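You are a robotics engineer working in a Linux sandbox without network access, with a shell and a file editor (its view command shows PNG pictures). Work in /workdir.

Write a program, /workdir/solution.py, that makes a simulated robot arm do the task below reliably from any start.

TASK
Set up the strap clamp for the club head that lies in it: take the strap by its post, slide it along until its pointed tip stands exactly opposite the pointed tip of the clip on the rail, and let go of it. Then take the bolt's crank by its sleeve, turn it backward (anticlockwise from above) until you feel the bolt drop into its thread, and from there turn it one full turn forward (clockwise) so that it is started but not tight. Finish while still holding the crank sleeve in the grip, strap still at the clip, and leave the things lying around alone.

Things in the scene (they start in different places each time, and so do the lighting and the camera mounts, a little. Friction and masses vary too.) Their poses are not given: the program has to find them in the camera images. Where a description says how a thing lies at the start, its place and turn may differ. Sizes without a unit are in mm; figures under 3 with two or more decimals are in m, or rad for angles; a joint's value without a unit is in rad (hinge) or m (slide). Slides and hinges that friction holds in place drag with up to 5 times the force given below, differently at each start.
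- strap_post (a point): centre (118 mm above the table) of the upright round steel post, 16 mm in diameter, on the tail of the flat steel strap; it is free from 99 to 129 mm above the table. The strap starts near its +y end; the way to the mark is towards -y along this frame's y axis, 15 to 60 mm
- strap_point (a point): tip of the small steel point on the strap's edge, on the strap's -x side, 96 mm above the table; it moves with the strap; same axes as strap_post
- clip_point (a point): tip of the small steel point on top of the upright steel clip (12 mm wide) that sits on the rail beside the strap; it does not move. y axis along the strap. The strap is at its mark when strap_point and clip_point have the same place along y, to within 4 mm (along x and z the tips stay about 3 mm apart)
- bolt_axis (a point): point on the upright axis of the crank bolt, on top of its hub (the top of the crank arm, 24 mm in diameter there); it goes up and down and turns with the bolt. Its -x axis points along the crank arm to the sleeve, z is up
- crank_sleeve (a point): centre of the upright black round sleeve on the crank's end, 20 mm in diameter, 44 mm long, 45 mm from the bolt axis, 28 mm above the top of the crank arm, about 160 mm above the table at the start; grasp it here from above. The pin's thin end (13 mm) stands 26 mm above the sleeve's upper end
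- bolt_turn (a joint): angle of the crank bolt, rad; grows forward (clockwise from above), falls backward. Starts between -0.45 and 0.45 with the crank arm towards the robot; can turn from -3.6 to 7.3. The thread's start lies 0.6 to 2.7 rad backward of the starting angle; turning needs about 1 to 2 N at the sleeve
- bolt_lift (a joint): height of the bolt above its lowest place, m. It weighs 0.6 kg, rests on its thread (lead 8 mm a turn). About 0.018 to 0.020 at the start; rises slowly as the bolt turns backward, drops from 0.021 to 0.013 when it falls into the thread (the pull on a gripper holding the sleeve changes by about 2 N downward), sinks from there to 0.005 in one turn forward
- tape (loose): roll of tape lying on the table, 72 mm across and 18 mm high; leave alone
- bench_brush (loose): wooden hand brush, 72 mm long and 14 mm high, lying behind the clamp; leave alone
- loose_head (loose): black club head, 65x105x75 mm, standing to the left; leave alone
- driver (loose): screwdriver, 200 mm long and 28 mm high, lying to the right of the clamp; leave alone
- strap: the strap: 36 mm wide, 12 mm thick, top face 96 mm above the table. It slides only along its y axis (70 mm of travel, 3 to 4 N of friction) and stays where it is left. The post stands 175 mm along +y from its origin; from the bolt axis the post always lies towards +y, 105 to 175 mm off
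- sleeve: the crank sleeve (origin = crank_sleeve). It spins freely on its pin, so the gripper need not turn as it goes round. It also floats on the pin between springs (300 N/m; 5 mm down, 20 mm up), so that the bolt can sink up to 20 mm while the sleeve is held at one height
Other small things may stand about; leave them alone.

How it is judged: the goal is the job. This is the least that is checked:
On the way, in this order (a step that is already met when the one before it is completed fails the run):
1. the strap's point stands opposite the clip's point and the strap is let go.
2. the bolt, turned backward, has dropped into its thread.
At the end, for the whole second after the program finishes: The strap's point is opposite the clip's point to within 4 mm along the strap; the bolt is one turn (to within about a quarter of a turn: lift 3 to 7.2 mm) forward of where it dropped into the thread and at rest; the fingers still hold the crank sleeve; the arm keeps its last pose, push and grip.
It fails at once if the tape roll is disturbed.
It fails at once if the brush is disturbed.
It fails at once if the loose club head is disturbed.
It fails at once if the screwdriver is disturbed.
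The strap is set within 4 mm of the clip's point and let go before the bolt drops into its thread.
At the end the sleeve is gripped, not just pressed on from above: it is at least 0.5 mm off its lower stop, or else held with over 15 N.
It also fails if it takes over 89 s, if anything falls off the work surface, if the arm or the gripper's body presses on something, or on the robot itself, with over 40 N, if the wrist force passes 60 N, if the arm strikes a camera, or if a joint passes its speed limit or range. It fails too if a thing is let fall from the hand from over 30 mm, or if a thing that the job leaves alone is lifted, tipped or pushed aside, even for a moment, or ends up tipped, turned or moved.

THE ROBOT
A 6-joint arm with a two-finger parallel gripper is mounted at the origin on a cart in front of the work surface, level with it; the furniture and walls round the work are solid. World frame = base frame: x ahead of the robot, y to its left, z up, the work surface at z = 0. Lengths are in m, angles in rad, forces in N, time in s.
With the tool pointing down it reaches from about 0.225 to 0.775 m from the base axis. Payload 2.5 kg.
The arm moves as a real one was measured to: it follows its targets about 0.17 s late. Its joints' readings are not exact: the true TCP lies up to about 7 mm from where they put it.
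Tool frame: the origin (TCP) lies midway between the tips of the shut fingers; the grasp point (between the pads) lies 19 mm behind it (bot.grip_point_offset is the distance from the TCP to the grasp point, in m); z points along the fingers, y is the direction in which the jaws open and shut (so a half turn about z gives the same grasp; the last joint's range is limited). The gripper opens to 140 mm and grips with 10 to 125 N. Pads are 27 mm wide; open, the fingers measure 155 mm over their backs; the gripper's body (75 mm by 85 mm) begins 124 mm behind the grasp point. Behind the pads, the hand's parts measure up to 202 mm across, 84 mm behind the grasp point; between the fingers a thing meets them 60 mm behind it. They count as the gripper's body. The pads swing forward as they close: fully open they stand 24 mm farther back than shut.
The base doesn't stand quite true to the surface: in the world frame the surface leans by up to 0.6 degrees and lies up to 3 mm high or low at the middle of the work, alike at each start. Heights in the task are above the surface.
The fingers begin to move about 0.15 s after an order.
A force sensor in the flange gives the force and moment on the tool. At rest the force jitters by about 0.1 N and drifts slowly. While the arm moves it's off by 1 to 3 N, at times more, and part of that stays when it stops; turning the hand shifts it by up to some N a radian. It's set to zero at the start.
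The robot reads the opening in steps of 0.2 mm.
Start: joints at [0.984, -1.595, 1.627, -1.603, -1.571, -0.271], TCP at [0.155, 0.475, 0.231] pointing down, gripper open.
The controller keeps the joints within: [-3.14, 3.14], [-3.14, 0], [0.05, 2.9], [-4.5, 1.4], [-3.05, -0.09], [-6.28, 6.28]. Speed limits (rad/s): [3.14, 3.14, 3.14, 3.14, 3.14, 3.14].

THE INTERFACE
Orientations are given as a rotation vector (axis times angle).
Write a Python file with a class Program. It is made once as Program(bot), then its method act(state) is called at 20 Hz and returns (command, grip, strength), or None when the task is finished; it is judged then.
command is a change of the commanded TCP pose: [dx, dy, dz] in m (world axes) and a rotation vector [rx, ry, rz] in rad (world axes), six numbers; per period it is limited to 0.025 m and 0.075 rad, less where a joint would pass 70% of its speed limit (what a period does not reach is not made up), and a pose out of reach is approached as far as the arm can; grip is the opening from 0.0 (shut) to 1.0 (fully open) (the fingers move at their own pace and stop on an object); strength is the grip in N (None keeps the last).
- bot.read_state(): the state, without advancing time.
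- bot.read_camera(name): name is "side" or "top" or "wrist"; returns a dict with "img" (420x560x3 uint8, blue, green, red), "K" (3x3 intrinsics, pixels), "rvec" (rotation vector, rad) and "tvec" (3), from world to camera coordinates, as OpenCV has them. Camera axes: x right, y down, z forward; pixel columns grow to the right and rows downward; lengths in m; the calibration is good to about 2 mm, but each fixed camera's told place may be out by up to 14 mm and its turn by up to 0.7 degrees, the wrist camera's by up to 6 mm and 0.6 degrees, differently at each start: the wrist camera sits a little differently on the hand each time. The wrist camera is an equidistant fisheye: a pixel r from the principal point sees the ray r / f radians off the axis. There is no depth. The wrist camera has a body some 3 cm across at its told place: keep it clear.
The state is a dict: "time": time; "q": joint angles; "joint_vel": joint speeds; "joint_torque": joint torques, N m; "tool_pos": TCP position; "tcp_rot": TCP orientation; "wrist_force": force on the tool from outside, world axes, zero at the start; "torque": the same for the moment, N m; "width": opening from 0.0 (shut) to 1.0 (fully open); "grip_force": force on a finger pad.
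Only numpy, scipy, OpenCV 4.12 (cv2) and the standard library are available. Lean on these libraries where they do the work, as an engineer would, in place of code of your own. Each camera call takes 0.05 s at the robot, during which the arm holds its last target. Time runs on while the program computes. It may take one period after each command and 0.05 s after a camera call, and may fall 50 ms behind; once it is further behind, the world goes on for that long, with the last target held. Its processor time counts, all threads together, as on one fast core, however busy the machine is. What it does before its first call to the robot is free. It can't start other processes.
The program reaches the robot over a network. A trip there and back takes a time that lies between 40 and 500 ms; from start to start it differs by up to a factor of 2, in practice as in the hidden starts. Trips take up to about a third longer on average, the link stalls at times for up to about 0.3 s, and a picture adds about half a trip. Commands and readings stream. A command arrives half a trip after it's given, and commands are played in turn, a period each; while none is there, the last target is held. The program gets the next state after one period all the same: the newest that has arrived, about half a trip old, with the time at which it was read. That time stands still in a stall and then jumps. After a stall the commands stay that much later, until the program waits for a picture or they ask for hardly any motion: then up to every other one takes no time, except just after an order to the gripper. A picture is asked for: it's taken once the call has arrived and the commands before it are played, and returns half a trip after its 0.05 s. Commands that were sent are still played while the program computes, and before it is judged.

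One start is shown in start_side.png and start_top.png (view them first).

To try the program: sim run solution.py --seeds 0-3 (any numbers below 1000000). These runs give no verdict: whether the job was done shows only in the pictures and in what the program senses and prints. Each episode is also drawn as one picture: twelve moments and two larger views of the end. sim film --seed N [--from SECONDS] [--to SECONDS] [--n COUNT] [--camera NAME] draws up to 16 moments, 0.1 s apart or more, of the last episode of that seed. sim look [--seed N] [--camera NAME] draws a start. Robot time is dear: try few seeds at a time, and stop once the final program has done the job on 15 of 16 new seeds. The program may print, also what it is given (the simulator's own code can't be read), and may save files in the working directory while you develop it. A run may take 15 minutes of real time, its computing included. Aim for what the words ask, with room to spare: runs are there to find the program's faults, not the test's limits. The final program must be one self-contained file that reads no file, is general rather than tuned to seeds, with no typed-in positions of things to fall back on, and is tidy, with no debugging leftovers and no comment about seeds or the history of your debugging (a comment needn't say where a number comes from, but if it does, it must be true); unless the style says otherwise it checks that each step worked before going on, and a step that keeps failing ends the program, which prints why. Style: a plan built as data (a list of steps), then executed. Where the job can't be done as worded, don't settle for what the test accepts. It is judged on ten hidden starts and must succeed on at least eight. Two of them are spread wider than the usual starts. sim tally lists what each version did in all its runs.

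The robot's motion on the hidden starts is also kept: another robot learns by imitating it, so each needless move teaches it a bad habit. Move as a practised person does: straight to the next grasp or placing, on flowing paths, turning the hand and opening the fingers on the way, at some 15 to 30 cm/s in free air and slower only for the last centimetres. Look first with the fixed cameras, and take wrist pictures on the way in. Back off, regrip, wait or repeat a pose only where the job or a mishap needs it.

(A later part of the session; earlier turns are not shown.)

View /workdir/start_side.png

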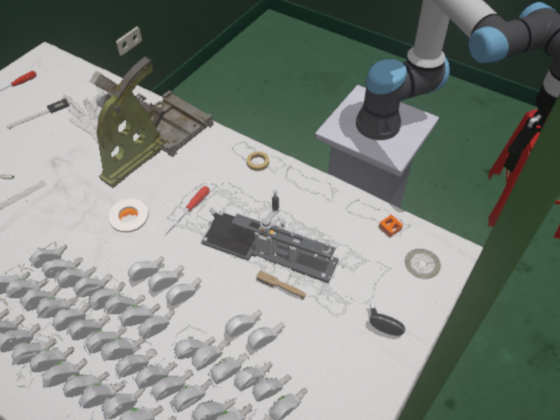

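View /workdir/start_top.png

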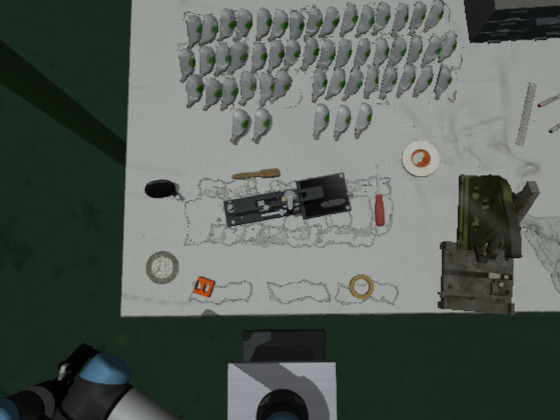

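```bash
cd /workdir; python3 - <<'E'
s=open('solution.py').read()
s=s.replace('''                return np.r_[((pixels - goals) * normals).sum(1)[found], 0.5 * trial]

            result = least_squares(misses, change, loss="soft_l1", f_scale=0.15 * reach, max_nfev=4)
            change = result.x
        return guess + change @ basis, np.sum(abs(result.fun[:-len(basis)]) < 0.8) / len(found)
''','''                return ((pixels - goals) * normals).sum(1)[found]

            def residuals(trial):
                miss = misses(trial)
                return np.r_[miss / (1 + (miss / (0.1 * reach)) ** 2) ** 0.25, 0.4 * trial]

            change = least_squares(residuals, change, max_nfev=5).x
        return guess + change @ basis, np.sum(abs(misses(change)) < 0.6) / len(found)
''')
open('solution.py','w').write(s)
E
python3 t1.py; python3 t0.py; cat solution.py devtail.py > dev.py; sim run dev.py --seeds 3
```

```text
[466.1, 77.6, 4.2, -5.3, -18.8, 55.6, 171.6, 19.0, 164.6, 133.8] 0.85 0.2 15.6 6.1
[465.5, 77.7, 3.2, -10.9, -15.7, 54.2, 171.0, 18.0, 138.8, 134.0] 0.82 0.2 9.4 2.6
[465.2, 78.1, 3.2, -11.5, -15.6, 54.0, 170.8, 18.5, 136.6, 134.3] 0.84 0.19 12.7 2.4
[465.4, 76.8, 2.7, -10.2, -15.7, 54.2, 171.1, 18.0, 144.6, 133.2] 0.85 0.16 9.4 6.9
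[465.1, 75.9, 2.9, -12.4, -17.3, 54.5, 170.7, 9.5, 148.0, 133.1] 0.74 0.14 6.4 6.0
[464.8, 76.2, 2.0, -11.1, -13.4, 54.8, 171.2, 19.0, 154.5, 133.8] 0.77 0.13 11.1 3.2
[465.3, 76.2, 4.7, -1.7, -24.9, 58.1, 171.9, 20.0, 195.2, 133.5] 0.92 0.07 12.9 2.8
[464.0, 75.3, 1.1, -14.1, -14.3, 54.3, 170.4, 18.5, 148.9, 133.4] 0.81 0.12 8.0 7.1
[465.7, 79.2, 2.5, 1.8, -18.6, 54.7, 171.7, 19.5, 165.5, 133.2] 0.77 0.16 18.2 2.7
[465.9, 80.2, 0.8, 2.4, -18.4, 52.9, 171.1, 18.0, 147.1, 134.0] 0.81 0.11 19.4 3.1
[465.2, 80.1, 1.2, 2.7, -19.2, 52.7, 171.0, 18.5, 139.0, 133.7] 0.78 0.11 21.6 3.1
36128 [ 544.   19. -299.  163.   37.] 0.83 0.09 [-0.7 -2.9  2.3] 0.03
17471 [ 446.  107.  268.  172. -127.] 0.8 0.09 [ 4.8 -2.2  2.3] 0.03
31797 [ 632.    8. -249.  161.  168.] 0.82 0.09 [-0.3 -3.8  0.3] 0.03
72403 [459.  67.  52. 172. 220.] 0.81 0.09 [ 0.7 -0.1  4.4] 0.03
25668 [ 517.   71. -263.  160.  410.] 0.78 0.09 [ 0.6  2.9 -2.7] 0.03
69404 [ 631.   31. -136.  168.   -8.] 0.81 0.09 [-0.7  5.3  0.5] 0.03
54886 [ 529.  -43.  -70.  175. -217.] 0.83 0.09 [-1.  -1.1  5.9] 0.03
68268 [ 491.   -4. -157.  160.  246.] 0.81 0.09 [ 2.  -0.3  2.9] 0.03
62541 [439. 163. 167. 171.  94.] 0.87 0.08 [ 2.5 -1.5  2.9] 0.03
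17051 [538. -21. 161. 170. 202.] 0.86 0.07 [-1.9  0.5  3.4] 0.03
79475 [ 631.   84. -215.  172.  179.] 0.87 0.09 [ 4.7 -2.  -1.8] 0.03
20821 [ 446.  -93. -280.  166.   51.] 0.82 0.09 [-1.7 -3.8 -1. ] 0.02
seed 3: ran (21.88 s, 0.23 s of it while the program computed)
  peaks (forces smoothed over 0.04 s; joint_speed as a share of its limit): {'wrist_N': 8.23, 'joint_speed': 0.58}
  printed:
    t0.0 cpu0.09 sh0.81 x=459.4 y=66.6 z=0.0 roll=0.0 pitch=0.0 yaw=51.6 post=171.5 clip=0.0 turn=219.6 hub=133.5 gap 71.5
    t3.0 cpu0.23 sh0.85 x=465.7 y=78.1 z=3.8 roll=-8.8 pitch=-18.2 yaw=54.7 post=171.2 clip=8.5 turn=139.7 hub=133.6 gap 62.7
    t4.8 cpu0.06 sh0.75 x=464.9 y=78.4 z=3.7 roll=-9.6 pitch=-16.1 yaw=54.0 post=170.7 clip=19.0 turn=168.1 hub=133.7 gap 51.7
    t6.5 cpu0.06 sh0.78 x=464.8 y=78.1 z=3.4 roll=-9.8 pitch=-15.6 yaw=54.5 post=119.9 clip=19.0 turn=150.2 hub=133.7 gap 0.9
    t8.4 cpu0.06 sh0.75 x=465.1 y=76.1 z=3.1 roll=-11.6 pitch=-15.8 yaw=54.5 post=119.9 clip=18.5 turn=145.1 hub=133.7 gap 1.4
    t10.2 cpu0.04 sh0.88 x=464.8 y=76.4 z=3.2 roll=-11.6 pitch=-16.9 yaw=55.2 post=120.5 clip=18.5 turn=130.9 hub=134.8 gap 2.0
    t14.5 cpu0.07 sh0.73 x=464.4 y=76.8 z=1.6 roll=-13.0 pitch=-15.8 yaw=54.0 post=119.5 clip=18.5 turn=-2787.0 hub=130.0 gap 1.0
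    t20.5 cpu0.07 sh0.76 x=464.2 y=76.3 z=1.8 roll=-14.5 pitch=-14.9 yaw=53.8 post=119.5 clip=18.5 turn=-1544.2 hub=120.2 gap 1.0
    Done: the strap is at the clip and the bolt is one turn into its thread.
    key 72403 off [ 0.7 -0.1  4.3] w 18.468 g 31.583814024925232
seed 3 drawn, picture: /workdir/pics/film_14_3.png
1 run
```

```bash
cd /workdir; python3 -c "import matplotlib; print(1)"; cat > show.py <<'E'
from solution import *
import pickle,sys
def plot(series,w=900,h=300,title='',x=None):
    im=np.full((h,w,3),255,np.uint8);lo=min(np.min(s) for s in series);hi=max(np.max(s) for s in series)+1e-6
    x=np.arange(len(series[0])) if x is None else np.array(x);X=lambda v:(v-x.min())/(np.ptp(x)+1e-9)*(w-40)+35;Y=lambda v:h-15-(v-lo)/(hi-lo)*(h-30)
    for v in np.arange(np.ceil(lo),hi,max(1,round((hi-lo)/10))):cv2.line(im,(35,int(Y(v))),(w,int(Y(v))),(220,)*3);cv2.putText(im,'%g'%v,(0,int(Y(v))),0,.4,(0,0,0))
    for v in np.arange(np.ceil(x.min()),x.max(),max(1,round(np.ptp(x)/15))):cv2.putText(im,'%g'%v,(int(X(v)),h-2),0,.4,(0,0,0))
    for s,c in zip(series,[(0,0,255),(0,160,0),(255,0,0),(0,0,0),(200,0,200),(0,180,200)]):cv2.polylines(im,[np.c_[X(x),Y(np.array(s))].astype(np.int32)],False,c,1,cv2.LINE_AA)
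    cv2.putText(im,title,(50,14),0,.5,(0,0,0));return im
def forces(L,steps,**k):
    l=[e for e in L['log'] if e['step'] and any(s in e['step'] for s in steps)];F=[]
    for e in l:
        f=e['wrist_force']-e['free']
        if e['centre'] is not None:
            u=(e['tool_pos']-e['centre'])[:2]/.045;f=np.array([f[:2]@u,f[1]*u[0]-f[0]*u[1],f[2]])
        F.append(f)
    return plot(np.array(F).T,x=[e['time'] for e in l],**k)
def clipimg(s,res=.3):
    v=View(s,True,s['off']);c=Clamp(*s['clamp']);X,Y=np.meshgrid(np.arange(0,-60,-res),np.arange(90,-10,-res),indexing='ij')
    P=np.stack([X,Y,X*0+99],-1)*MM@c.axes.T+c[:3];im=cv2.remap(s['img'],v.project(P).astype(np.float32),None,cv2.INTER_CUBIC);im=(255*(im/255)**.6).astype(np.uint8)
    u=int((90-c.clip/MM)/res);cv2.line(im,(u,int(52/res)),(u,999),(0,0,255));return im
if __name__=='__main__':
    L=pickle.load(open('data/r%05d.pkl'%int(sys.argv[1]),'rb'));S=[s for s in L['shots'] if s['name']=='wrist' and 'clamp' in s];ims=[]
    for s in S:
        v=View(s,True,s['off']);c=Clamp(*s['clamp']);im=cv2.resize(s['img'],None,fx=2,fy=2,interpolation=cv2.INTER_CUBIC)
        for p in v.project(c.place(c.visible(v,[0,1,3],hand_solids(s['st'])))[:,:3]):cv2.circle(im,tuple((p*2+.5).round().astype(int)),1,(0,0,255),-1)
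        ims.append(im[200:660,:950])
    ims+=[ims[0]*0]*(len(ims)%2);cv2.imwrite('z.png',np.vstack([np.hstack(ims[i:i+2]) for i in range(0,len(ims),2)]))
    top=np.hstack([clipimg(s) for s in S[:4]]);w=top.shape[1]
    cv2.imwrite('z2.png',np.vstack([top,plot(np.diff([0*S[0]['votes']]+[s['votes'] for s in S[:4]],axis=0),w,x=CLIP_PLACES/MM),forces(L,['post','slide','sleeve'],w=w),forces(L,['turn'],w=w,h=400)]))
E
python3 show.py 72403
```

View /workdir/z.png

View /workdir/z2.png

View /workdir/pics/film_14_3.png

```text
Traceback (most recent call last):
  File "<string>", line 1, in <module>
    import matplotlib; print(1)
    ^^^^^^^^^^^^^^^^^
ModuleNotFoundError: No module named 'matplotlib'
```

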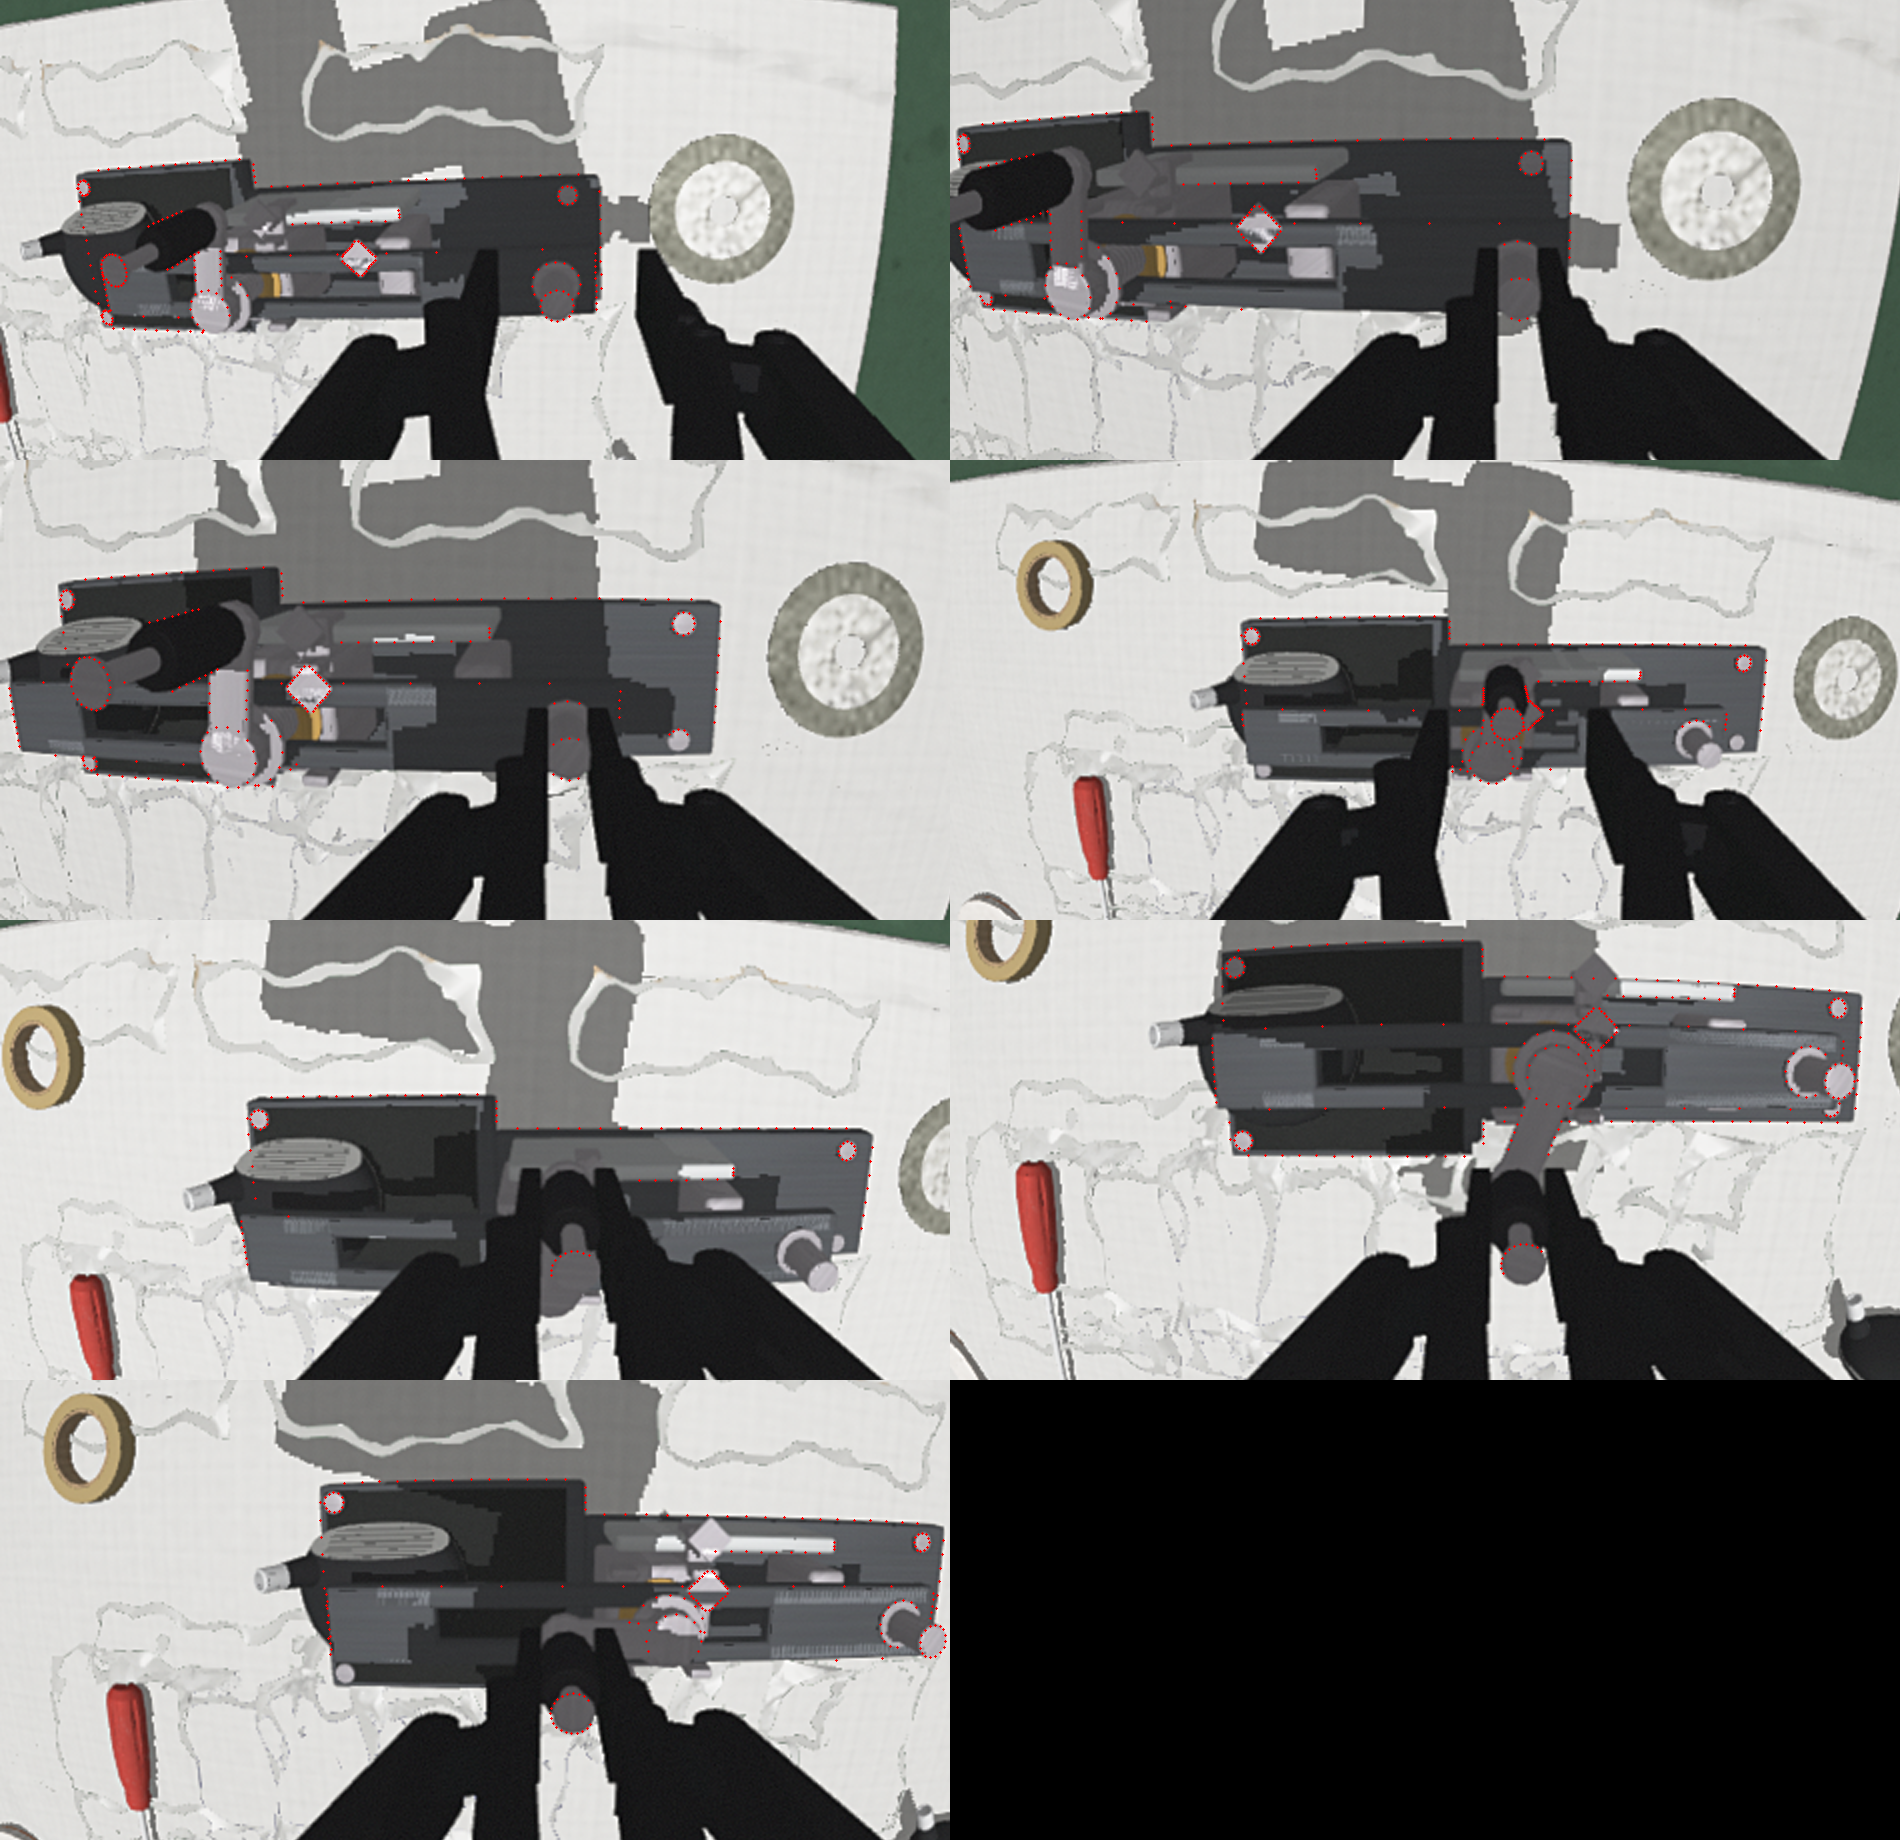

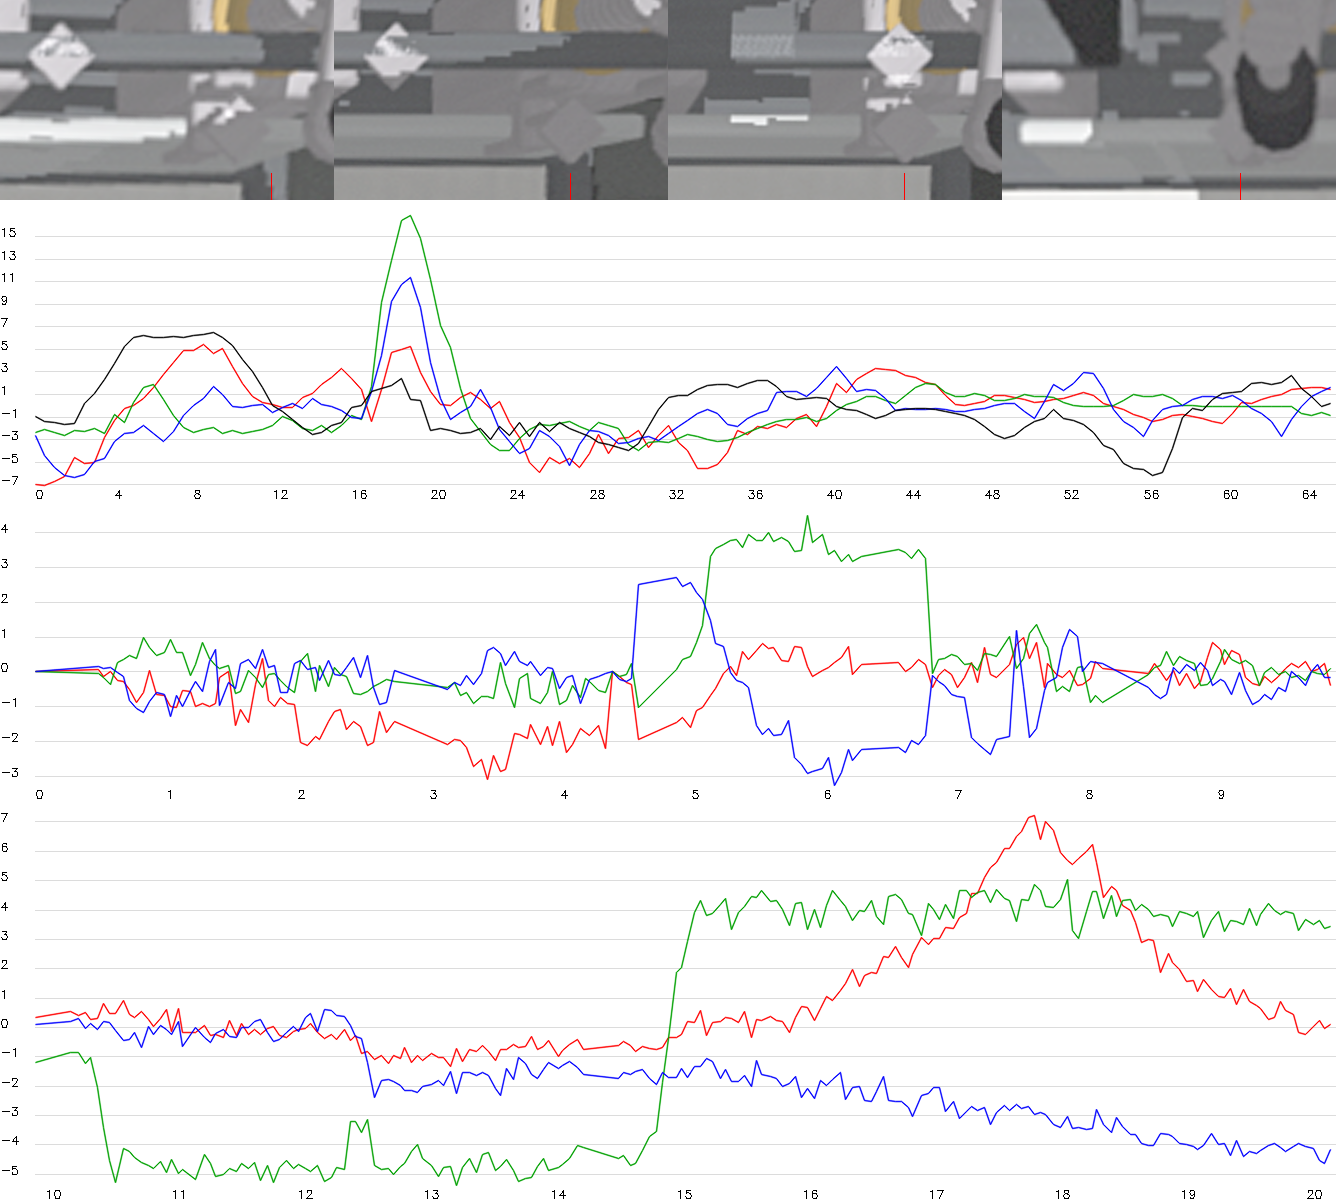

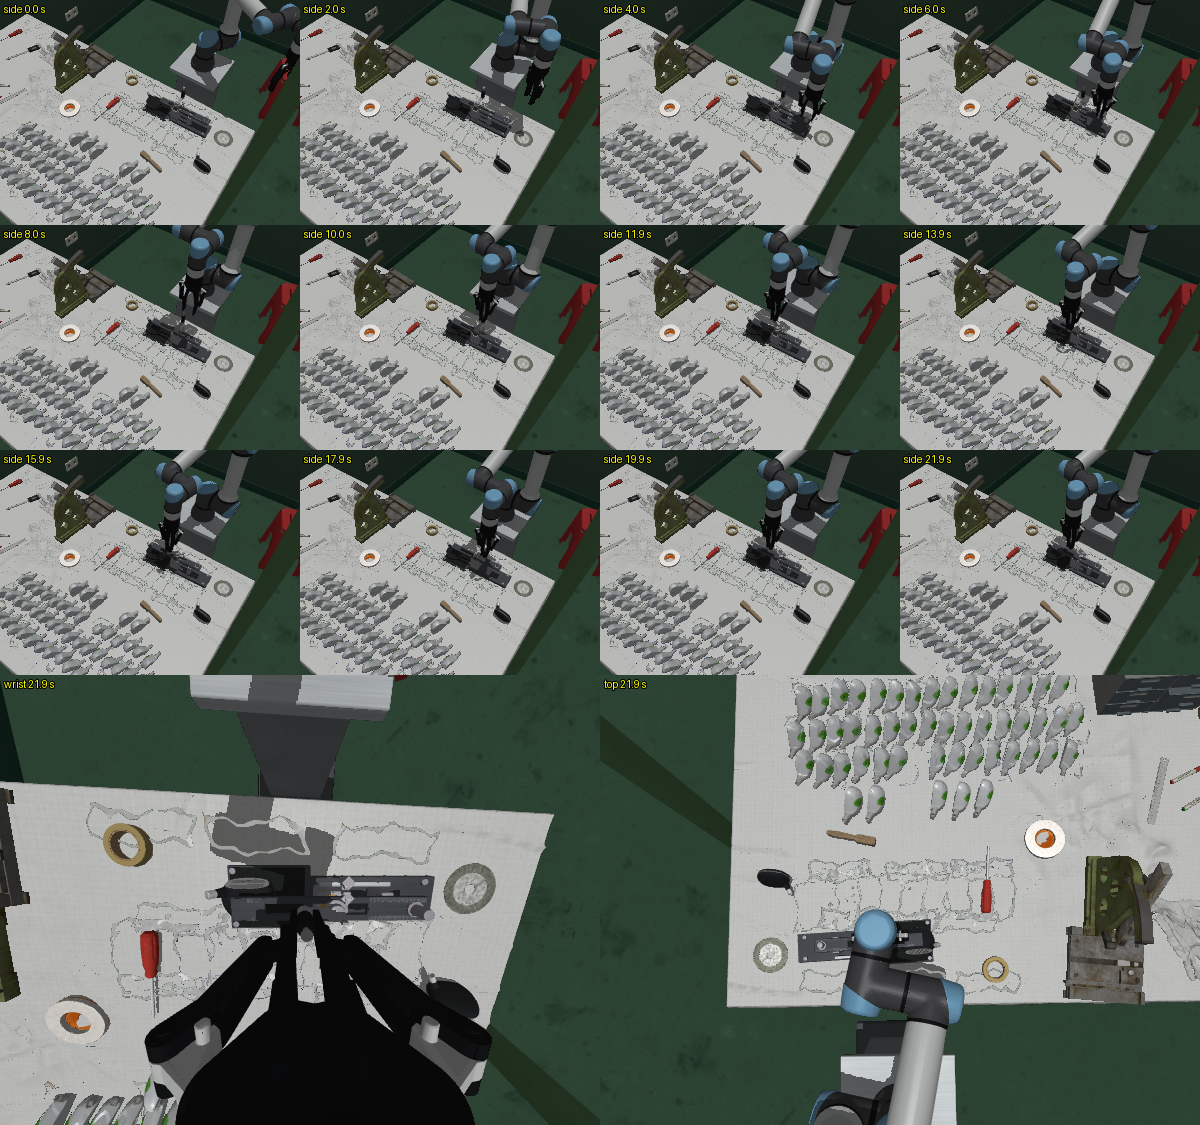

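```bash
cd /workdir; python3 - <<'E'
s=open('solution.py').read()
def rep(a,b):
    global s
    assert s.count(a)==1,a
    s=s.replace(a,b)
def between(a,b,new):
    global s
    i=s.index(a);j=s.index(b,i) if b else len(s);s=s[:i]+new+s[j:]
rep("import least_squares","import approx_fprime")
between("            def residuals(trial)","        return guess + change",'''            miss, slopes = misses(change), approx_fprime(change, misses, 1e-4)
            slopes = slopes.reshape(len(miss), len(change))
            miss_at_guess = miss - slopes @ change
            for scale in np.geomspace(reach, 0.5, 8):      # reweighted, to ignore stray edges
                weighted = slopes.T / (1 + (miss / scale) ** 2) / EDGE_NOISE ** 2
                change = -np.linalg.solve(weighted @ slopes + np.eye(len(change)),
                                          weighted @ miss_at_guess)
                miss = miss_at_guess + slopes @ change
''')
rep("class View:","EDGE_NOISE = 0.5                # pixels\n\n\nclass View:")
rep("    (CRANK, box((-54, 0), (-8, 8), (-8, 0))),\n","    (CRANK, box((-45, 0), (-8, 8), (-8, 0))),\n    (CRANK, cylinder(-45, 0, (-8, 0), 12)),\n")
between("    def visible(","    def search_place",'''    def sight(self, view, hand):
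        """A test of whether world points lie in the picture and behind nothing."""
        frames = self.frames()
        solids = [solid @ frames[part][0].T + frames[part][1] for part, solid in SOLIDS]
        covers = sorted(((solid[:, 2].min(), solid) for solid in solids), key=lambda c: c[0])
        cover_height = np.full(view.grey.shape, -1.0, np.float32)
        for height, solid in covers + [(1.0, solid) for solid in hand]:
            hull = cv2.convexHull(view.project(solid).round().astype(np.int32))
            cv2.fillConvexPoly(cover_height, hull, height)
        return lambda points: points[..., 2] > cv2.remap(
            cover_height, view.project(points).astype(np.float32), None,
            cv2.INTER_NEAREST, borderValue=1.0)

    def visible(self, view, parts, hand=()):
        """The edges of `parts` that the picture can show, by part."""
        in_sight = self.sight(view, hand)
        edges = {part: np.vstack([*EDGES[part], *self.silhouettes(part, view.eye)])
                 for part in parts}
        return {part: rows[in_sight(self.place({part: rows})[None, :, :3])[0]]
                for part, rows in edges.items()}

    def scan(self, view, edges, field, values):
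        """The picture's support for the edges at each of `values` of one field, and their places."""
        candidates = np.array([self._replace(**{field: value}).place(edges) for value in values])
        return view.support(candidates, 0.7), candidates[..., :3]

    def search(self, view, part, field, values, hand=()):
        """The clamp with one field set to the best supported of `values`."""
        edges = self.visible(view, [part], hand)
        if not len(edges[part]):
            return self
        support, _ = self.scan(view, edges, field, values)
        return self._replace(**{field: values[support.sum(1).argmax()]})

    def clip_votes(self, view, hand):
        """The picture's support for each of CLIP_PLACES."""
        support, places = self.scan(view, {CLIP: np.vstack(EDGES[CLIP])}, "clip", CLIP_PLACES)
        return (support * self.sight(view, hand)(places)).sum(1)

''')
between("# ---------------------------------------------------------------- the program",None,'''# ---------------------------------------------------------------- the program

STROKE = 140 * MM
OPEN = 0.35                     # finger opening on the way to the post and the sleeve
GRIP_FORCE = 40.0               # N
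BUMP_FORCE = 15.0               # N; more than this in free air is a collision
JAM_FORCE = 40.0                # N; more than this while holding a part is a jam
DROP_FORCE = 1.4                # N; a sudden downward pull of this much is taken for the drop
GIVE = 0.2 * MM                 # m/s that the hand yields for each N pushing it off its path
FLEX = 0.2 * MM                 # m that a held part trails the hand for each N of drag
FIT_SHARE = 0.45                # share of the model's edges that a good fit finds at least
TRIES = 3

# How far the clamp may be from its last estimate, in the first wrist picture and in later ones.
LOOSE = Clamp(5 * MM, 5 * MM, 5 * MM, 0.005, 0.005, 0.02, post=3 * MM, turn=0.1, hub=0.5 * MM)
CLOSE = Clamp(2 * MM, 2 * MM, 1 * MM, 0.002, 0.002, 0.005, post=3 * MM, turn=0.05, hub=0.3 * MM)

LOOKOUT = (-25, 15, 185)        # TCP places, in mm on the strap ...
POST_GRASP = (0, 0, 109)
SLEEVE_GRASP = (-45, 0, 16)     # ... and on the crank

# A step with `retry_from` lets go, backs off and resumes at that step if it fails.
Step = namedtuple("Step", "name action settings retry_from", defaults=({}, None))


def eased(duration):
    """The share of a move done after each period, starting and ending at rest."""
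    count = max(int(np.ceil(duration / PERIOD)), 6)
    return 0.5 - 0.5 * np.cos(np.pi * np.arange(1, count + 1) / count)


def spoke(bearing):
    return CRANK_RADIUS * np.array([np.cos(bearing), np.sin(bearing), 0.0])


def felt_drop(readings):
    """The bearing at which the vertical force has just stepped down, or None.

    `readings` holds a (bearing, upward force) pair for each new state.
    """
    if len(readings) < 14:
        return None
    bearings, forces = np.array(readings).T
    if np.median(forces[-20:-8]) - np.median(forces[-4:]) > DROP_FORCE:
        return bearings[-4]
    return None


class Program:
    def __init__(self, bot):
        self.bot = bot
        self.state = None
        self.target = self.heading = None       # commanded TCP place, and direction of its x axis
        self.opening = 1.0
        self.camera_offset = None
        self.clamp = None
        self.clip_votes = np.zeros(len(CLIP_PLACES))
        self.free_force = np.zeros(3)           # the sensor's reading with nothing touched
        self.centre = self.bearing = None       # the TCP's circle, and its angle on it, anticlockwise
        self.drop_bearing = None
        self.commands = self.run()

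    def act(self, state):
        self.state = state
        return next(self.commands, None)

    def run(self):
        rotation, self.target = tool_to_world(self.state)
        self.heading = np.arctan2(rotation[1, 0], rotation[0, 0])
        names, failures, pending = [step.name for step in PLAN], [], list(PLAN)
        while pending:
            step = pending.pop(0)
            try:
                yield from step.action(self, **step.settings)
            except StepFailed as reason:
                failures.append(step.name)
                if step.retry_from is None or failures.count(step.name) == TRIES:
                    print(f"Stopped at '{step.name}': {reason}.")
                    return
                print(f"Trying again after '{step.name}': {reason}.")
                pending = RECOVERY + PLAN[names.index(step.retry_from):]
        print("Done: the strap is at the clip and the bolt is one turn into its thread.")

    # ---- moving and feeling

    @property
    def position(self):
        return np.asarray(self.state["tool_pos"])

    @property
    def force(self):
        return self.state["wrist_force"] - self.free_force

    def command(self, target, turn=0.0):
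        move = np.r_[target - self.target, 0.0, 0.0, turn]
        self.target, self.heading = target, self.heading + turn
        return move, self.opening, GRIP_FORCE

    def hold(self, duration):
        for _ in range(round(duration / PERIOD)):
            yield self.command(self.target)

    def wait_until(self, condition, timeout):
        for _ in range(round(timeout / PERIOD)):
            if condition():
                break
            yield self.command(self.target)
        return condition()

    def guard(self, limit):
        if np.linalg.norm(self.force) > limit:
            raise StepFailed(f"the hand met {np.linalg.norm(self.force):.0f} N of resistance")

    def travel(self, points, speed, force_limit=BUMP_FORCE):
        """Follow the Bezier curve from here by `points`, lining the jaws up with the strap."""
        curve = BPoly(np.array([self.target, *points])[:, None], [0, 1])
        length = np.linalg.norm(np.diff(curve(np.linspace(0, 1, 30)), axis=0), axis=1).sum()
        turn = np.pi + self.clamp.yaw - self.heading
        shares = eased(max(length / speed, abs(turn) / 0.85))
        for share, step in zip(shares, np.diff(shares, prepend=0.0)):
            self.guard(force_limit)
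            yield self.command(curve(share), turn * step)

    def arrived(self, tolerance):
        return np.linalg.norm(self.position - self.target) < tolerance

    def holds(self, diameter):
        return (self.state["grip_force"] > 0.5 * GRIP_FORCE
                and abs(self.state["width"] * STROKE - diameter) < 5 * MM)

    def hand_bearing(self):
        """Where the hand really is on its circle, counted like the commanded bearing."""
        x, y, _ = self.position - self.centre
        return self.bearing + np.angle(complex(x, y) * np.exp(-1j * self.bearing))

    def crank(self, angle, rise=0.0):
        """One period round the bolt; the circle's centre gives way to radial force."""
        self.guard(JAM_FORCE)
        outward = spoke(self.hand_bearing()) / CRANK_RADIUS
        self.centre = self.centre + GIVE * PERIOD * (self.force @ outward) * outward + rise * UP
        self.bearing += angle
        return self.command(self.centre + spoke(self.bearing))

    def feel_for_drop(self, limit, rate):
        """Crank backward and stop at a felt drop, whose bearing is returned, or else at `limit`."""
        readings, speed, felt = {}, 0.0, None
        while felt is None and self.bearing < limit:
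            speed = min(speed + rate / 5, rate)
            yield self.crank(speed * PERIOD)
            readings[self.state["time"]] = self.hand_bearing(), self.force[2]
            felt = felt_drop(list(readings.values()))
        for share in (0.6, 0.3):
            yield self.crank(share * speed * PERIOD)
        for _ in range(12):                     # the arm and its readings run behind the commands
            if felt is not None:
                break
            yield self.crank(0.0)
            readings[self.state["time"]] = self.hand_bearing(), self.force[2]
            felt = felt_drop(list(readings.values()))
        return felt

    # ---- looking

    def wrist_view(self):
        view = View(self.bot.read_camera("wrist"), True, self.camera_offset)
        self.state = self.bot.read_state()
        return view, hand_solids(self.state)

    def look(self, fit):
        """Update the clamp with fit(), which takes a picture; try again if the fit is poor."""
        for _ in range(TRIES):
            clamp, share = fit()
            if share >= FIT_SHARE:
                self.clamp = clamp
                return
            yield from self.hold(0.1)
        raise StepFailed(f"the picture shows only {share:.0%} of the clamp's edges")

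    def with_clip(self, clamp, share, view, hand):
        """The clip's point is faint in shadow, so all good pictures vote on its place."""
        if share >= FIT_SHARE:
            self.clip_votes += clamp.clip_votes(view, hand)
        return clamp._replace(clip=CLIP_PLACES[self.clip_votes.argmax()]), share

    def fit_all(self):
        view, hand = self.wrist_view()
        clamp = self.clamp.search_place(view, 39, hand)
        clamp, _ = clamp.refine(view, LOOSE._replace(turn=0.0, hub=0.0), (5, 3), hand)
        clamp = clamp.search(view, STRAP, "post", clamp.post + np.arange(-20, 21) * MM, hand)
        clamp = clamp.search(view, CRANK, "turn", START_TURNS, hand)
        return self.with_clip(*clamp.refine(view, LOOSE, (3, 2, 1.5), hand), view, hand)

    def fit_strap(self):
        view, hand = self.wrist_view()
        clamp = self.clamp.search(view, STRAP, "post", self.clamp.post + np.arange(-8, 13) * MM, hand)
        return self.with_clip(*clamp.refine(view, CLOSE, (3, 2, 1.5), hand), view, hand)

    def fit_crank(self):
        view, hand = self.wrist_view()
        x, y, _ = (self.position - self.clamp.point(CRANK, (0, 0, 0))) @ self.clamp.axes
        clamp = self.clamp._replace(turn=np.arctan2(y, -x))
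        clamp, _ = clamp.refine(view, CLOSE._replace(hub=0.0), (4, 2), hand)
        clamp = clamp.search(view, CRANK, "hub", HUB_HEIGHTS, hand)
        return clamp.refine(view, CLOSE._replace(hub=2 * MM), (2, 1.5), hand)

    # ---- the steps

    def survey(self):
        yield from self.look(lambda: find_clamp(View(self.bot.read_camera("top"), False)))
        self.camera_offset = wrist_camera_offset(self.bot.read_camera("wrist"), self.state)

    def approach(self, speed):
        self.opening = OPEN
        lookout = self.clamp.point(STRAP, LOOKOUT)
        above = lookout + 0.25 * (self.target - lookout) + 40 * MM * UP
        yield from self.travel([above, lookout], speed)
        yield from self.look(self.fit_all)

    def reach_post(self, speed):
        grasp = self.clamp.point(STRAP, POST_GRASP)
        yield from self.travel([grasp + 50 * MM * UP, grasp + 30 * MM * UP, grasp], speed)

    def grip(self, diameter):
        if not (yield from self.wait_until(lambda: self.arrived(8 * MM), 1.5)):
            raise StepFailed("the hand does not get to the grasp")
        self.guard(BUMP_FORCE)
        self.opening = 0.0
        yield from self.hold(0.2)
        self.free_force = np.array(self.state["wrist_force"])
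        if not (yield from self.wait_until(lambda: self.holds(diameter), 2.5)):
            raise StepFailed(f"the fingers stopped at {self.state['width'] * STROKE / MM:.0f} mm")

    def slide_strap(self, speed, tolerance):
        yield from self.look(self.fit_strap)
        for _ in range(TRIES + 1):
            along, gap = self.clamp.axes[:, 1], self.clamp.gap
            preload, slid = self.force @ along, 0.0
            for share in eased(abs(gap) / speed + 0.4):
                self.guard(JAM_FORCE)
                drag = self.force @ along
                step = share * (gap + FLEX * (drag - preload)) - slid
                slid += step
                sideways = GIVE * PERIOD * (self.force - drag * along)
                yield self.command(self.target - step * along + sideways)
            yield from self.hold(0.15)
            self.clamp = self.clamp._replace(post=self.clamp.post - gap)
            yield from self.look(self.fit_strap)
            if abs(self.clamp.gap) < tolerance:
                return
        raise StepFailed(f"the points stay {self.clamp.gap / MM:.1f} mm apart")

    def let_go(self):
        self.opening = OPEN
        if not (yield from self.wait_until(lambda: self.state["width"] > 0.5 * OPEN, 2.0)):
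            raise StepFailed("the fingers do not open")

    def back_off(self, height, speed):
        yield from self.travel([self.target + height * UP], speed, force_limit=np.inf)
        yield from self.look(self.fit_all)
        self.free_force = np.array(self.state["wrist_force"])

    def reach_sleeve(self, speed):
        """One arc up off the post, over the pin's end and down round the sleeve."""
        grasp = self.clamp.point(CRANK, SLEEVE_GRASP)
        risen = np.r_[self.target[:2], grasp[2] + 80 * MM]
        yield from self.travel([risen, grasp + 115 * MM * UP, grasp + 85 * MM * UP, grasp], speed)

    def check_strap(self, tolerance):
        yield from self.look(self.fit_crank)
        if abs(self.clamp.gap) > tolerance:
            raise StepFailed(f"the strap has moved {self.clamp.gap / MM:.1f} mm off the clip")

    def turn_back(self, most, rate):
        """Turn until the drop is felt; the bolt's height in a picture then confirms it."""
        self.bearing = start = np.pi + self.clamp.yaw - self.clamp.turn
        self.centre = self.target - spoke(start)
        start_lift = self.clamp.lift
        while self.bearing < start + most:
            felt = yield from self.feel_for_drop(start + most, rate)
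            yield from self.look(self.fit_crank)
            riding_lift = start_lift + RISE * (self.hand_bearing() - start)
            if self.clamp.lift < riding_lift - LEAD / 2:
                self.drop_bearing = felt
                if felt is None:
                    print("The drop was seen but not felt; its place is taken from the bolt's height.")
                    self.drop_bearing = self.hand_bearing() - (self.clamp.lift - DROPPED_LIFT) / RISE
                return
        raise StepFailed("the bolt does not drop into its thread")

    def turn_forward(self, angle, rate):
        way = self.drop_bearing - angle - self.bearing
        for step in way * np.diff(eased(abs(way) / rate), prepend=0.0):
            yield self.crank(step, RISE * step)
        yield from self.hold(0.2)

    def check_result(self, tolerance, lifts, diameter):
        yield from self.check_strap(tolerance)
        if not lifts[0] < self.clamp.lift < lifts[1]:
            raise StepFailed(f"the bolt stands {self.clamp.lift / MM:.1f} mm above its lowest place")
        if not self.holds(diameter):
            raise StepFailed("the sleeve has slipped from the fingers")


RECOVERY = [
    Step("open the fingers", Program.let_go),
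    Step("back off and look again", Program.back_off, dict(height=75 * MM, speed=0.12)),
]

PLAN = [
    Step("find the clamp", Program.survey),
    Step("approach the clamp", Program.approach, dict(speed=0.2)),
    Step("reach for the post", Program.reach_post, dict(speed=0.1), "reach for the post"),
    Step("grip the post", Program.grip, dict(diameter=16 * MM), "reach for the post"),
    Step("slide the strap to the clip", Program.slide_strap, dict(speed=0.06, tolerance=1.5 * MM)),
    Step("let go of the post", Program.let_go),
    Step("reach for the sleeve", Program.reach_sleeve, dict(speed=0.16), "reach for the sleeve"),
    Step("grip the sleeve", Program.grip, dict(diameter=20 * MM), "reach for the sleeve"),
    Step("check that the strap stayed", Program.check_strap, dict(tolerance=4 * MM)),
    Step("turn back until the bolt drops", Program.turn_back, dict(most=3.0, rate=0.8)),
    Step("turn one turn forward", Program.turn_forward, dict(angle=2 * np.pi, rate=1.6)),
    Step("check the result", Program.check_result,
         dict(tolerance=4 * MM, lifts=(3 * MM, 7.2 * MM), diameter=20 * MM)),
]
''')
rep('''HUB_HEIGHT = 133.5 * MM
LEAD = 8 * MM
''','''LOWEST_HUB = 114.5 * MM         # height of the hub's top at zero lift
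START_LIFT = 19 * MM
DROPPED_LIFT = 13 * MM
LEAD = 8 * MM
RISE = LEAD / (2 * np.pi)       # lift for each radian backward
''')
rep("hub=HUB_HEIGHT)","hub=LOWEST_HUB + START_LIFT)")
rep("START_TURNS = ","HUB_HEIGHTS = LOWEST_HUB + np.arange(0, 24, 0.5) * MM\nSTART_TURNS = ")
rep("    def frames(self):","    @property\n    def lift(self):\n        return self.hub - LOWEST_HUB\n\n    def frames(self):")
open('solution.py','w').write(s)
E
sed -i 's/fit_strap(True)/fit_all()/' t1.py; python3 t1.py; python3 t0.py && cat solution.py devtail.py > dev.py && sim run dev.py --seeds 4-8
```

```text
[466.2, 77.6, 3.8, -9.3, -17.7, 54.9, 171.1, 18.5, 142.4, 133.8] 0.87 0.15 15.7 8.3
[465.5, 77.7, 3.3, -10.8, -15.9, 54.2, 171.0, 18.5, 139.3, 133.7] 0.82 0.14 9.3 2.6
[465.2, 78.1, 3.4, -11.2, -14.9, 54.3, 171.0, 18.5, 134.3, 134.0] 0.82 0.13 12.6 2.4
[465.4, 76.9, 2.7, -11.7, -15.3, 54.1, 170.9, 18.0, 137.8, 133.5] 0.86 0.13 10.1 4.0
[465.2, 76.0, 2.9, -14.0, -17.1, 54.2, 170.6, 17.5, 141.1, 133.5] 0.74 0.1 3.1 3.1
[464.8, 76.4, 2.0, -13.6, -12.8, 54.9, 170.9, 19.0, 139.4, 133.4] 0.77 0.13 7.7 3.3
[465.3, 76.4, 4.7, -8.7, -24.2, 56.4, 171.1, 19.0, 164.0, 133.5] 0.98 0.09 5.7 2.9
[464.0, 75.2, 1.1, -15.2, -14.2, 54.1, 170.4, 46.0, 140.4, 133.8] 0.82 0.13 1.3 0.6
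[465.7, 79.3, 2.5, -0.4, -18.5, 54.9, 171.4, 19.0, 154.1, 133.2] 0.79 0.12 10.6 2.3
[465.9, 80.1, 1.0, 2.0, -18.5, 52.7, 171.2, 18.5, 146.9, 133.8] 0.81 0.12 19.0 2.5
[465.1, 80.2, 1.2, 1.6, -19.0, 52.7, 170.9, 18.0, 134.1, 134.0] 0.81 0.12 21.4 3.3
36128 [ 544.   19. -299.  163.   40.] 0.84 0.08 [-0.8 -3.   2.4] 0.02
17471 [ 446.  107.  268.  172. -129.] 0.81 0.08 [ 4.8 -2.1  2.3] 0.02
31797 [ 632.    8. -249.  161.  176.] 0.83 0.08 [-0.2 -3.8  0.3] 0.02
72403 [459.  67.  52. 171. 195.] 0.8 0.08 [ 0.7 -0.1  4.3] 0.02
25668 [ 517.   71. -263.  160.  404.] 0.77 0.07 [ 0.6  2.9 -2.6] 0.02
69404 [ 631.   31. -136.  168.  -14.] 0.8 0.07 [-0.7  5.2  0.4] 0.02
54886 [ 529.  -43.  -69.  175. -213.] 0.82 0.07 [-1.  -1.1  5.9] 0.02
68268 [ 491.   -4. -158.  160.  243.] 0.82 0.08 [ 2.  -0.4  3. ] 0.02
62541 [439. 163. 167. 171.  82.] 0.87 0.06 [ 2.5 -1.5  2.8] 0.02
17051 [538. -21. 160. 171. 207.] 0.87 0.08 [-1.9  0.6  3.4] 0.02
79475 [ 631.   83. -215.  172.  185.] 0.86 0.07 [ 4.7 -2.  -1.8] 0.02
20821 [ 446.  -93. -281.  166.   51.] 0.85 0.08 [-1.7 -3.8 -1. ] 0.02
seed 4: ran (17.99 s, 0.08 s of it while the program computed)
  peaks (forces smoothed over 0.04 s; joint_speed as a share of its limit): {'wrist_N': 8.01, 'joint_speed': 0.53}
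  printed:
    t0.0 cpu0.06 sh0.77 x=517.4 y=71.3 z=0.0 roll=0.0 pitch=0.0 yaw=-263.3 post=159.5 clip=0.0 turn=404.3 hub=133.5 gap 59.5
    t2.9 cpu0.14 sh0.89 x=534.6 y=67.1 z=3.6 roll=-5.7 pitch=-16.1 yaw=-242.5 post=160.5 clip=31.0 turn=381.1 hub=133.6 gap 29.5
    t4.9 cpu0.03 sh0.84 x=533.8 y=67.1 z=3.7 roll=-5.8 pitch=-16.9 yaw=-242.5 post=160.6 clip=31.5 turn=387.4 hub=133.6 gap 29.1
    t6.2 cpu0.03 sh0.85 x=533.6 y=66.9 z=3.5 roll=-5.7 pitch=-16.5 yaw=-242.5 post=132.0 clip=31.5 turn=385.4 hub=133.5 gap 0.5
    t8.9 cpu0.02 sh0.93 x=533.2 y=66.4 z=4.0 roll=-7.0 pitch=-19.4 yaw=-241.1 post=132.5 clip=31.5 turn=397.9 hub=133.7 gap 1.0
    t12.0 cpu0.03 sh0.80 x=532.4 y=65.8 z=2.5 roll=-5.2 pitch=-16.6 yaw=-241.1 post=131.7 clip=31.5 turn=-1739.0 hub=129.3 gap 0.2
    t16.6 cpu0.03 sh0.82 x=532.1 y=66.0 z=2.7 roll=-6.3 pitch=-14.5 yaw=-241.0 post=131.6 clip=31.5 turn=-1380.5 hub=123.3 gap 0.1
    Stopped at 'check the result': the bolt stands 8.8 mm above its lowest place.
    key 25668 off [ 0.5  2.9 -2.5] w 17.955000000000002 g 43.16108406172134
seed 5: ran (18.59 s, 0.15 s of it while the program computed)
  peaks (forces smoothed over 0.04 s; joint_speed as a share of its limit): {'wrist_N': 8.91, 'joint_speed': 0.48}
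  printed:
    t0.0 cpu0.09 sh0.80 x=630.5 y=31.3 z=0.0 roll=0.0 pitch=0.0 yaw=-135.9 post=167.6 clip=0.0 turn=-13.8 hub=133.5 gap 67.6
    t3.5 cpu0.17 sh0.84 x=636.7 y=33.2 z=4.0 roll=-3.4 pitch=-13.9 yaw=-129.1 post=169.5 clip=45.5 turn=-3.5 hub=133.9 gap 24.0
    t5.5 cpu0.03 sh0.87 x=636.4 y=33.4 z=4.1 roll=-3.5 pitch=-14.4 yaw=-129.2 post=169.7 clip=45.5 turn=6.0 hub=133.9 gap 24.2
    t6.8 cpu0.02 sh0.83 x=636.4 y=33.2 z=4.1 roll=-4.2 pitch=-14.2 yaw=-129.5 post=145.7 clip=45.0 turn=-7.4 hub=133.9 gap 0.7
    t9.9 cpu0.03 sh0.88 x=637.1 y=32.0 z=4.4 roll=-4.8 pitch=-15.0 yaw=-128.3 post=143.7 clip=45.0 turn=14.5 hub=134.3 gap -1.3
    t12.5 cpu0.03 sh0.79 x=636.9 y=32.1 z=3.1 roll=-6.6 pitch=-14.2 yaw=-128.8 post=145.1 clip=45.0 turn=-1614.9 hub=129.6 gap 0.1
    t17.2 cpu0.02 sh0.84 x=636.8 y=32.0 z=3.3 roll=-7.0 pitch=-14.2 yaw=-128.5 post=145.1 clip=45.0 turn=-1233.8 hub=120.0 gap 0.1
    Done: the strap is at the clip and the bolt is one turn into its thread.
    key 69404 off [-0.7  5.2  0.5] w 17.955000000000002 g 43.17988269571288
seed 6: ran (18.81 s, 0.15 s of it while the program computed)
  peaks (forces smoothed over 0.04 s; joint_speed as a share of its limit): {'wrist_N': 8.62, 'joint_speed': 0.57}
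  printed:
    t0.0 cpu0.09 sh0.82 x=529.4 y=-42.9 z=0.0 roll=0.0 pitch=0.0 yaw=-69.0 post=175.1 clip=0.0 turn=-213.2 hub=133.5 gap 75.1
    t3.4 cpu0.17 sh0.85 x=536.7 y=-38.4 z=4.8 roll=-9.9 pitch=-16.1 yaw=-69.2 post=174.8 clip=19.0 turn=-264.6 hub=133.8 gap 55.8
    t5.3 cpu0.03 sh0.85 x=536.0 y=-38.2 z=4.3 roll=-11.4 pitch=-16.5 yaw=-68.6 post=174.3 clip=19.0 turn=-257.2 hub=134.1 gap 55.3
    t7.0 cpu0.03 sh0.83 x=535.6 y=-38.6 z=4.4 roll=-13.1 pitch=-15.8 yaw=-69.0 post=119.5 clip=19.0 turn=-262.2 hub=134.1 gap 0.5
    t10.0 cpu0.02 sh0.82 x=535.2 y=-39.6 z=3.9 roll=-14.3 pitch=-17.6 yaw=-69.5 post=119.0 clip=19.0 turn=-249.4 hub=134.4 gap 0.0
    t12.7 cpu0.02 sh0.71 x=534.7 y=-39.9 z=2.7 roll=-11.2 pitch=-16.6 yaw=-68.4 post=119.6 clip=19.0 turn=-1982.7 hub=122.2 gap 0.6
    t17.4 cpu0.03 sh0.78 x=534.5 y=-39.7 z=2.8 roll=-14.0 pitch=-15.7 yaw=-67.9 post=119.4 clip=19.0 turn=-1645.1 hub=120.5 gap 0.4
    Done: the strap is at the clip and the bolt is one turn into its thread.
    key 54886 off [-1.  -1.1  6. ] w 17.955000000000002 g 43.100896049290895
seed 7: ran (20.44 s, 0.08 s of it while the program computed)
  peaks (forces smoothed over 0.04 s; joint_speed as a share of its limit): {'wrist_N': 11.19, 'joint_speed': 0.58}
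  printed:
    t0.0 cpu0.06 sh0.82 x=490.8 y=-4.3 z=0.0 roll=0.0 pitch=0.0 yaw=-157.8 post=160.0 clip=0.0 turn=243.2 hub=133.5 gap 60.0
    t3.3 cpu0.15 sh0.90 x=495.1 y=-4.0 z=3.2 roll=-4.9 pitch=-21.1 yaw=-156.2 post=160.1 clip=29.0 turn=261.3 hub=133.2 gap 31.1
    t5.2 cpu0.03 sh0.80 x=494.1 y=-4.0 z=3.0 roll=-3.7 pitch=-20.3 yaw=-155.4 post=160.2 clip=29.0 turn=272.3 hub=133.3 gap 31.2
    t6.6 cpu0.03 sh0.84 x=493.8 y=-4.2 z=3.1 roll=-4.1 pitch=-20.2 yaw=-155.2 post=129.6 clip=29.0 turn=272.0 hub=133.2 gap 0.6
    t9.8 cpu0.02 sh0.90 x=493.1 y=-4.9 z=3.9 roll=-6.5 pitch=-22.0 yaw=-154.8 post=129.7 clip=29.0 turn=265.3 hub=133.4 gap 0.7
    t14.2 cpu0.03 sh0.77 x=492.3 y=-5.4 z=2.3 roll=-5.9 pitch=-17.9 yaw=-154.1 post=129.3 clip=29.0 turn=-2614.4 hub=129.1 gap 0.3
    t19.1 cpu0.02 sh0.77 x=492.0 y=-5.6 z=2.4 roll=-6.6 pitch=-17.8 yaw=-153.9 post=129.3 clip=29.0 turn=-2063.8 hub=120.8 gap 0.3
    Done: the strap is at the clip and the bolt is one turn into its thread.
    key 68268 off [ 2.  -0.4  2.9] w 17.955000000000002 g 43.22064373700414
seed 8: ran (19.46 s, 0.07 s of it while the program computed)
  peaks (forces smoothed over 0.04 s; joint_speed as a share of its limit): {'wrist_N': 9.45, 'joint_speed': 0.52}
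  printed:
    t0.0 cpu0.07 sh0.87 x=439.3 y=162.7 z=0.0 roll=0.0 pitch=0.0 yaw=167.5 post=171.2 clip=0.0 turn=82.3 hub=133.5 gap 71.2
    t3.4 cpu0.14 sh0.87 x=443.5 y=171.4 z=1.4 roll=-0.6 pitch=-15.4 yaw=173.5 post=171.1 clip=29.0 turn=79.1 hub=133.7 gap 42.1
    t5.3 cpu0.03 sh0.78 x=442.7 y=171.1 z=1.3 roll=-0.5 pitch=-15.4 yaw=171.6 post=171.4 clip=30.0 turn=93.2 hub=133.7 gap 41.4
    t6.8 cpu0.03 sh0.80 x=442.9 y=170.8 z=1.4 roll=-0.7 pitch=-14.6 yaw=172.0 post=130.4 clip=29.5 turn=86.5 hub=133.7 gap 0.9
    t9.9 cpu0.02 sh0.84 x=443.9 y=169.6 z=2.5 roll=-2.9 pitch=-18.6 yaw=172.4 post=129.9 clip=29.5 turn=100.1 hub=134.8 gap 0.4
    t13.3 cpu0.03 sh0.81 x=443.5 y=169.8 z=1.2 roll=-3.9 pitch=-12.2 yaw=172.5 post=129.7 clip=29.5 turn=-2055.2 hub=128.0 gap 0.2
    t18.1 cpu0.03 sh0.86 x=443.4 y=169.6 z=1.3 roll=-4.3 pitch=-12.3 yaw=173.5 post=129.7 clip=29.5 turn=-1653.2 hub=120.3 gap 0.2
    Done: the strap is at the clip and the bolt is one turn into its thread.
    key 62541 off [ 2.5 -1.5  2.9] w 17.955000000000002 g 43.253416400402784
seed 4 drawn, picture: /workdir/pics/film_19_4.png
seed 5 drawn, picture: /workdir/pics/film_19_5.png
seed 6 drawn, picture: /workdir/pics/film_19_6.png
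seed 7 drawn, picture: /workdir/pics/film_19_7.png
seed 8 drawn, picture: /workdir/pics/film_19_8.png
5 run
```

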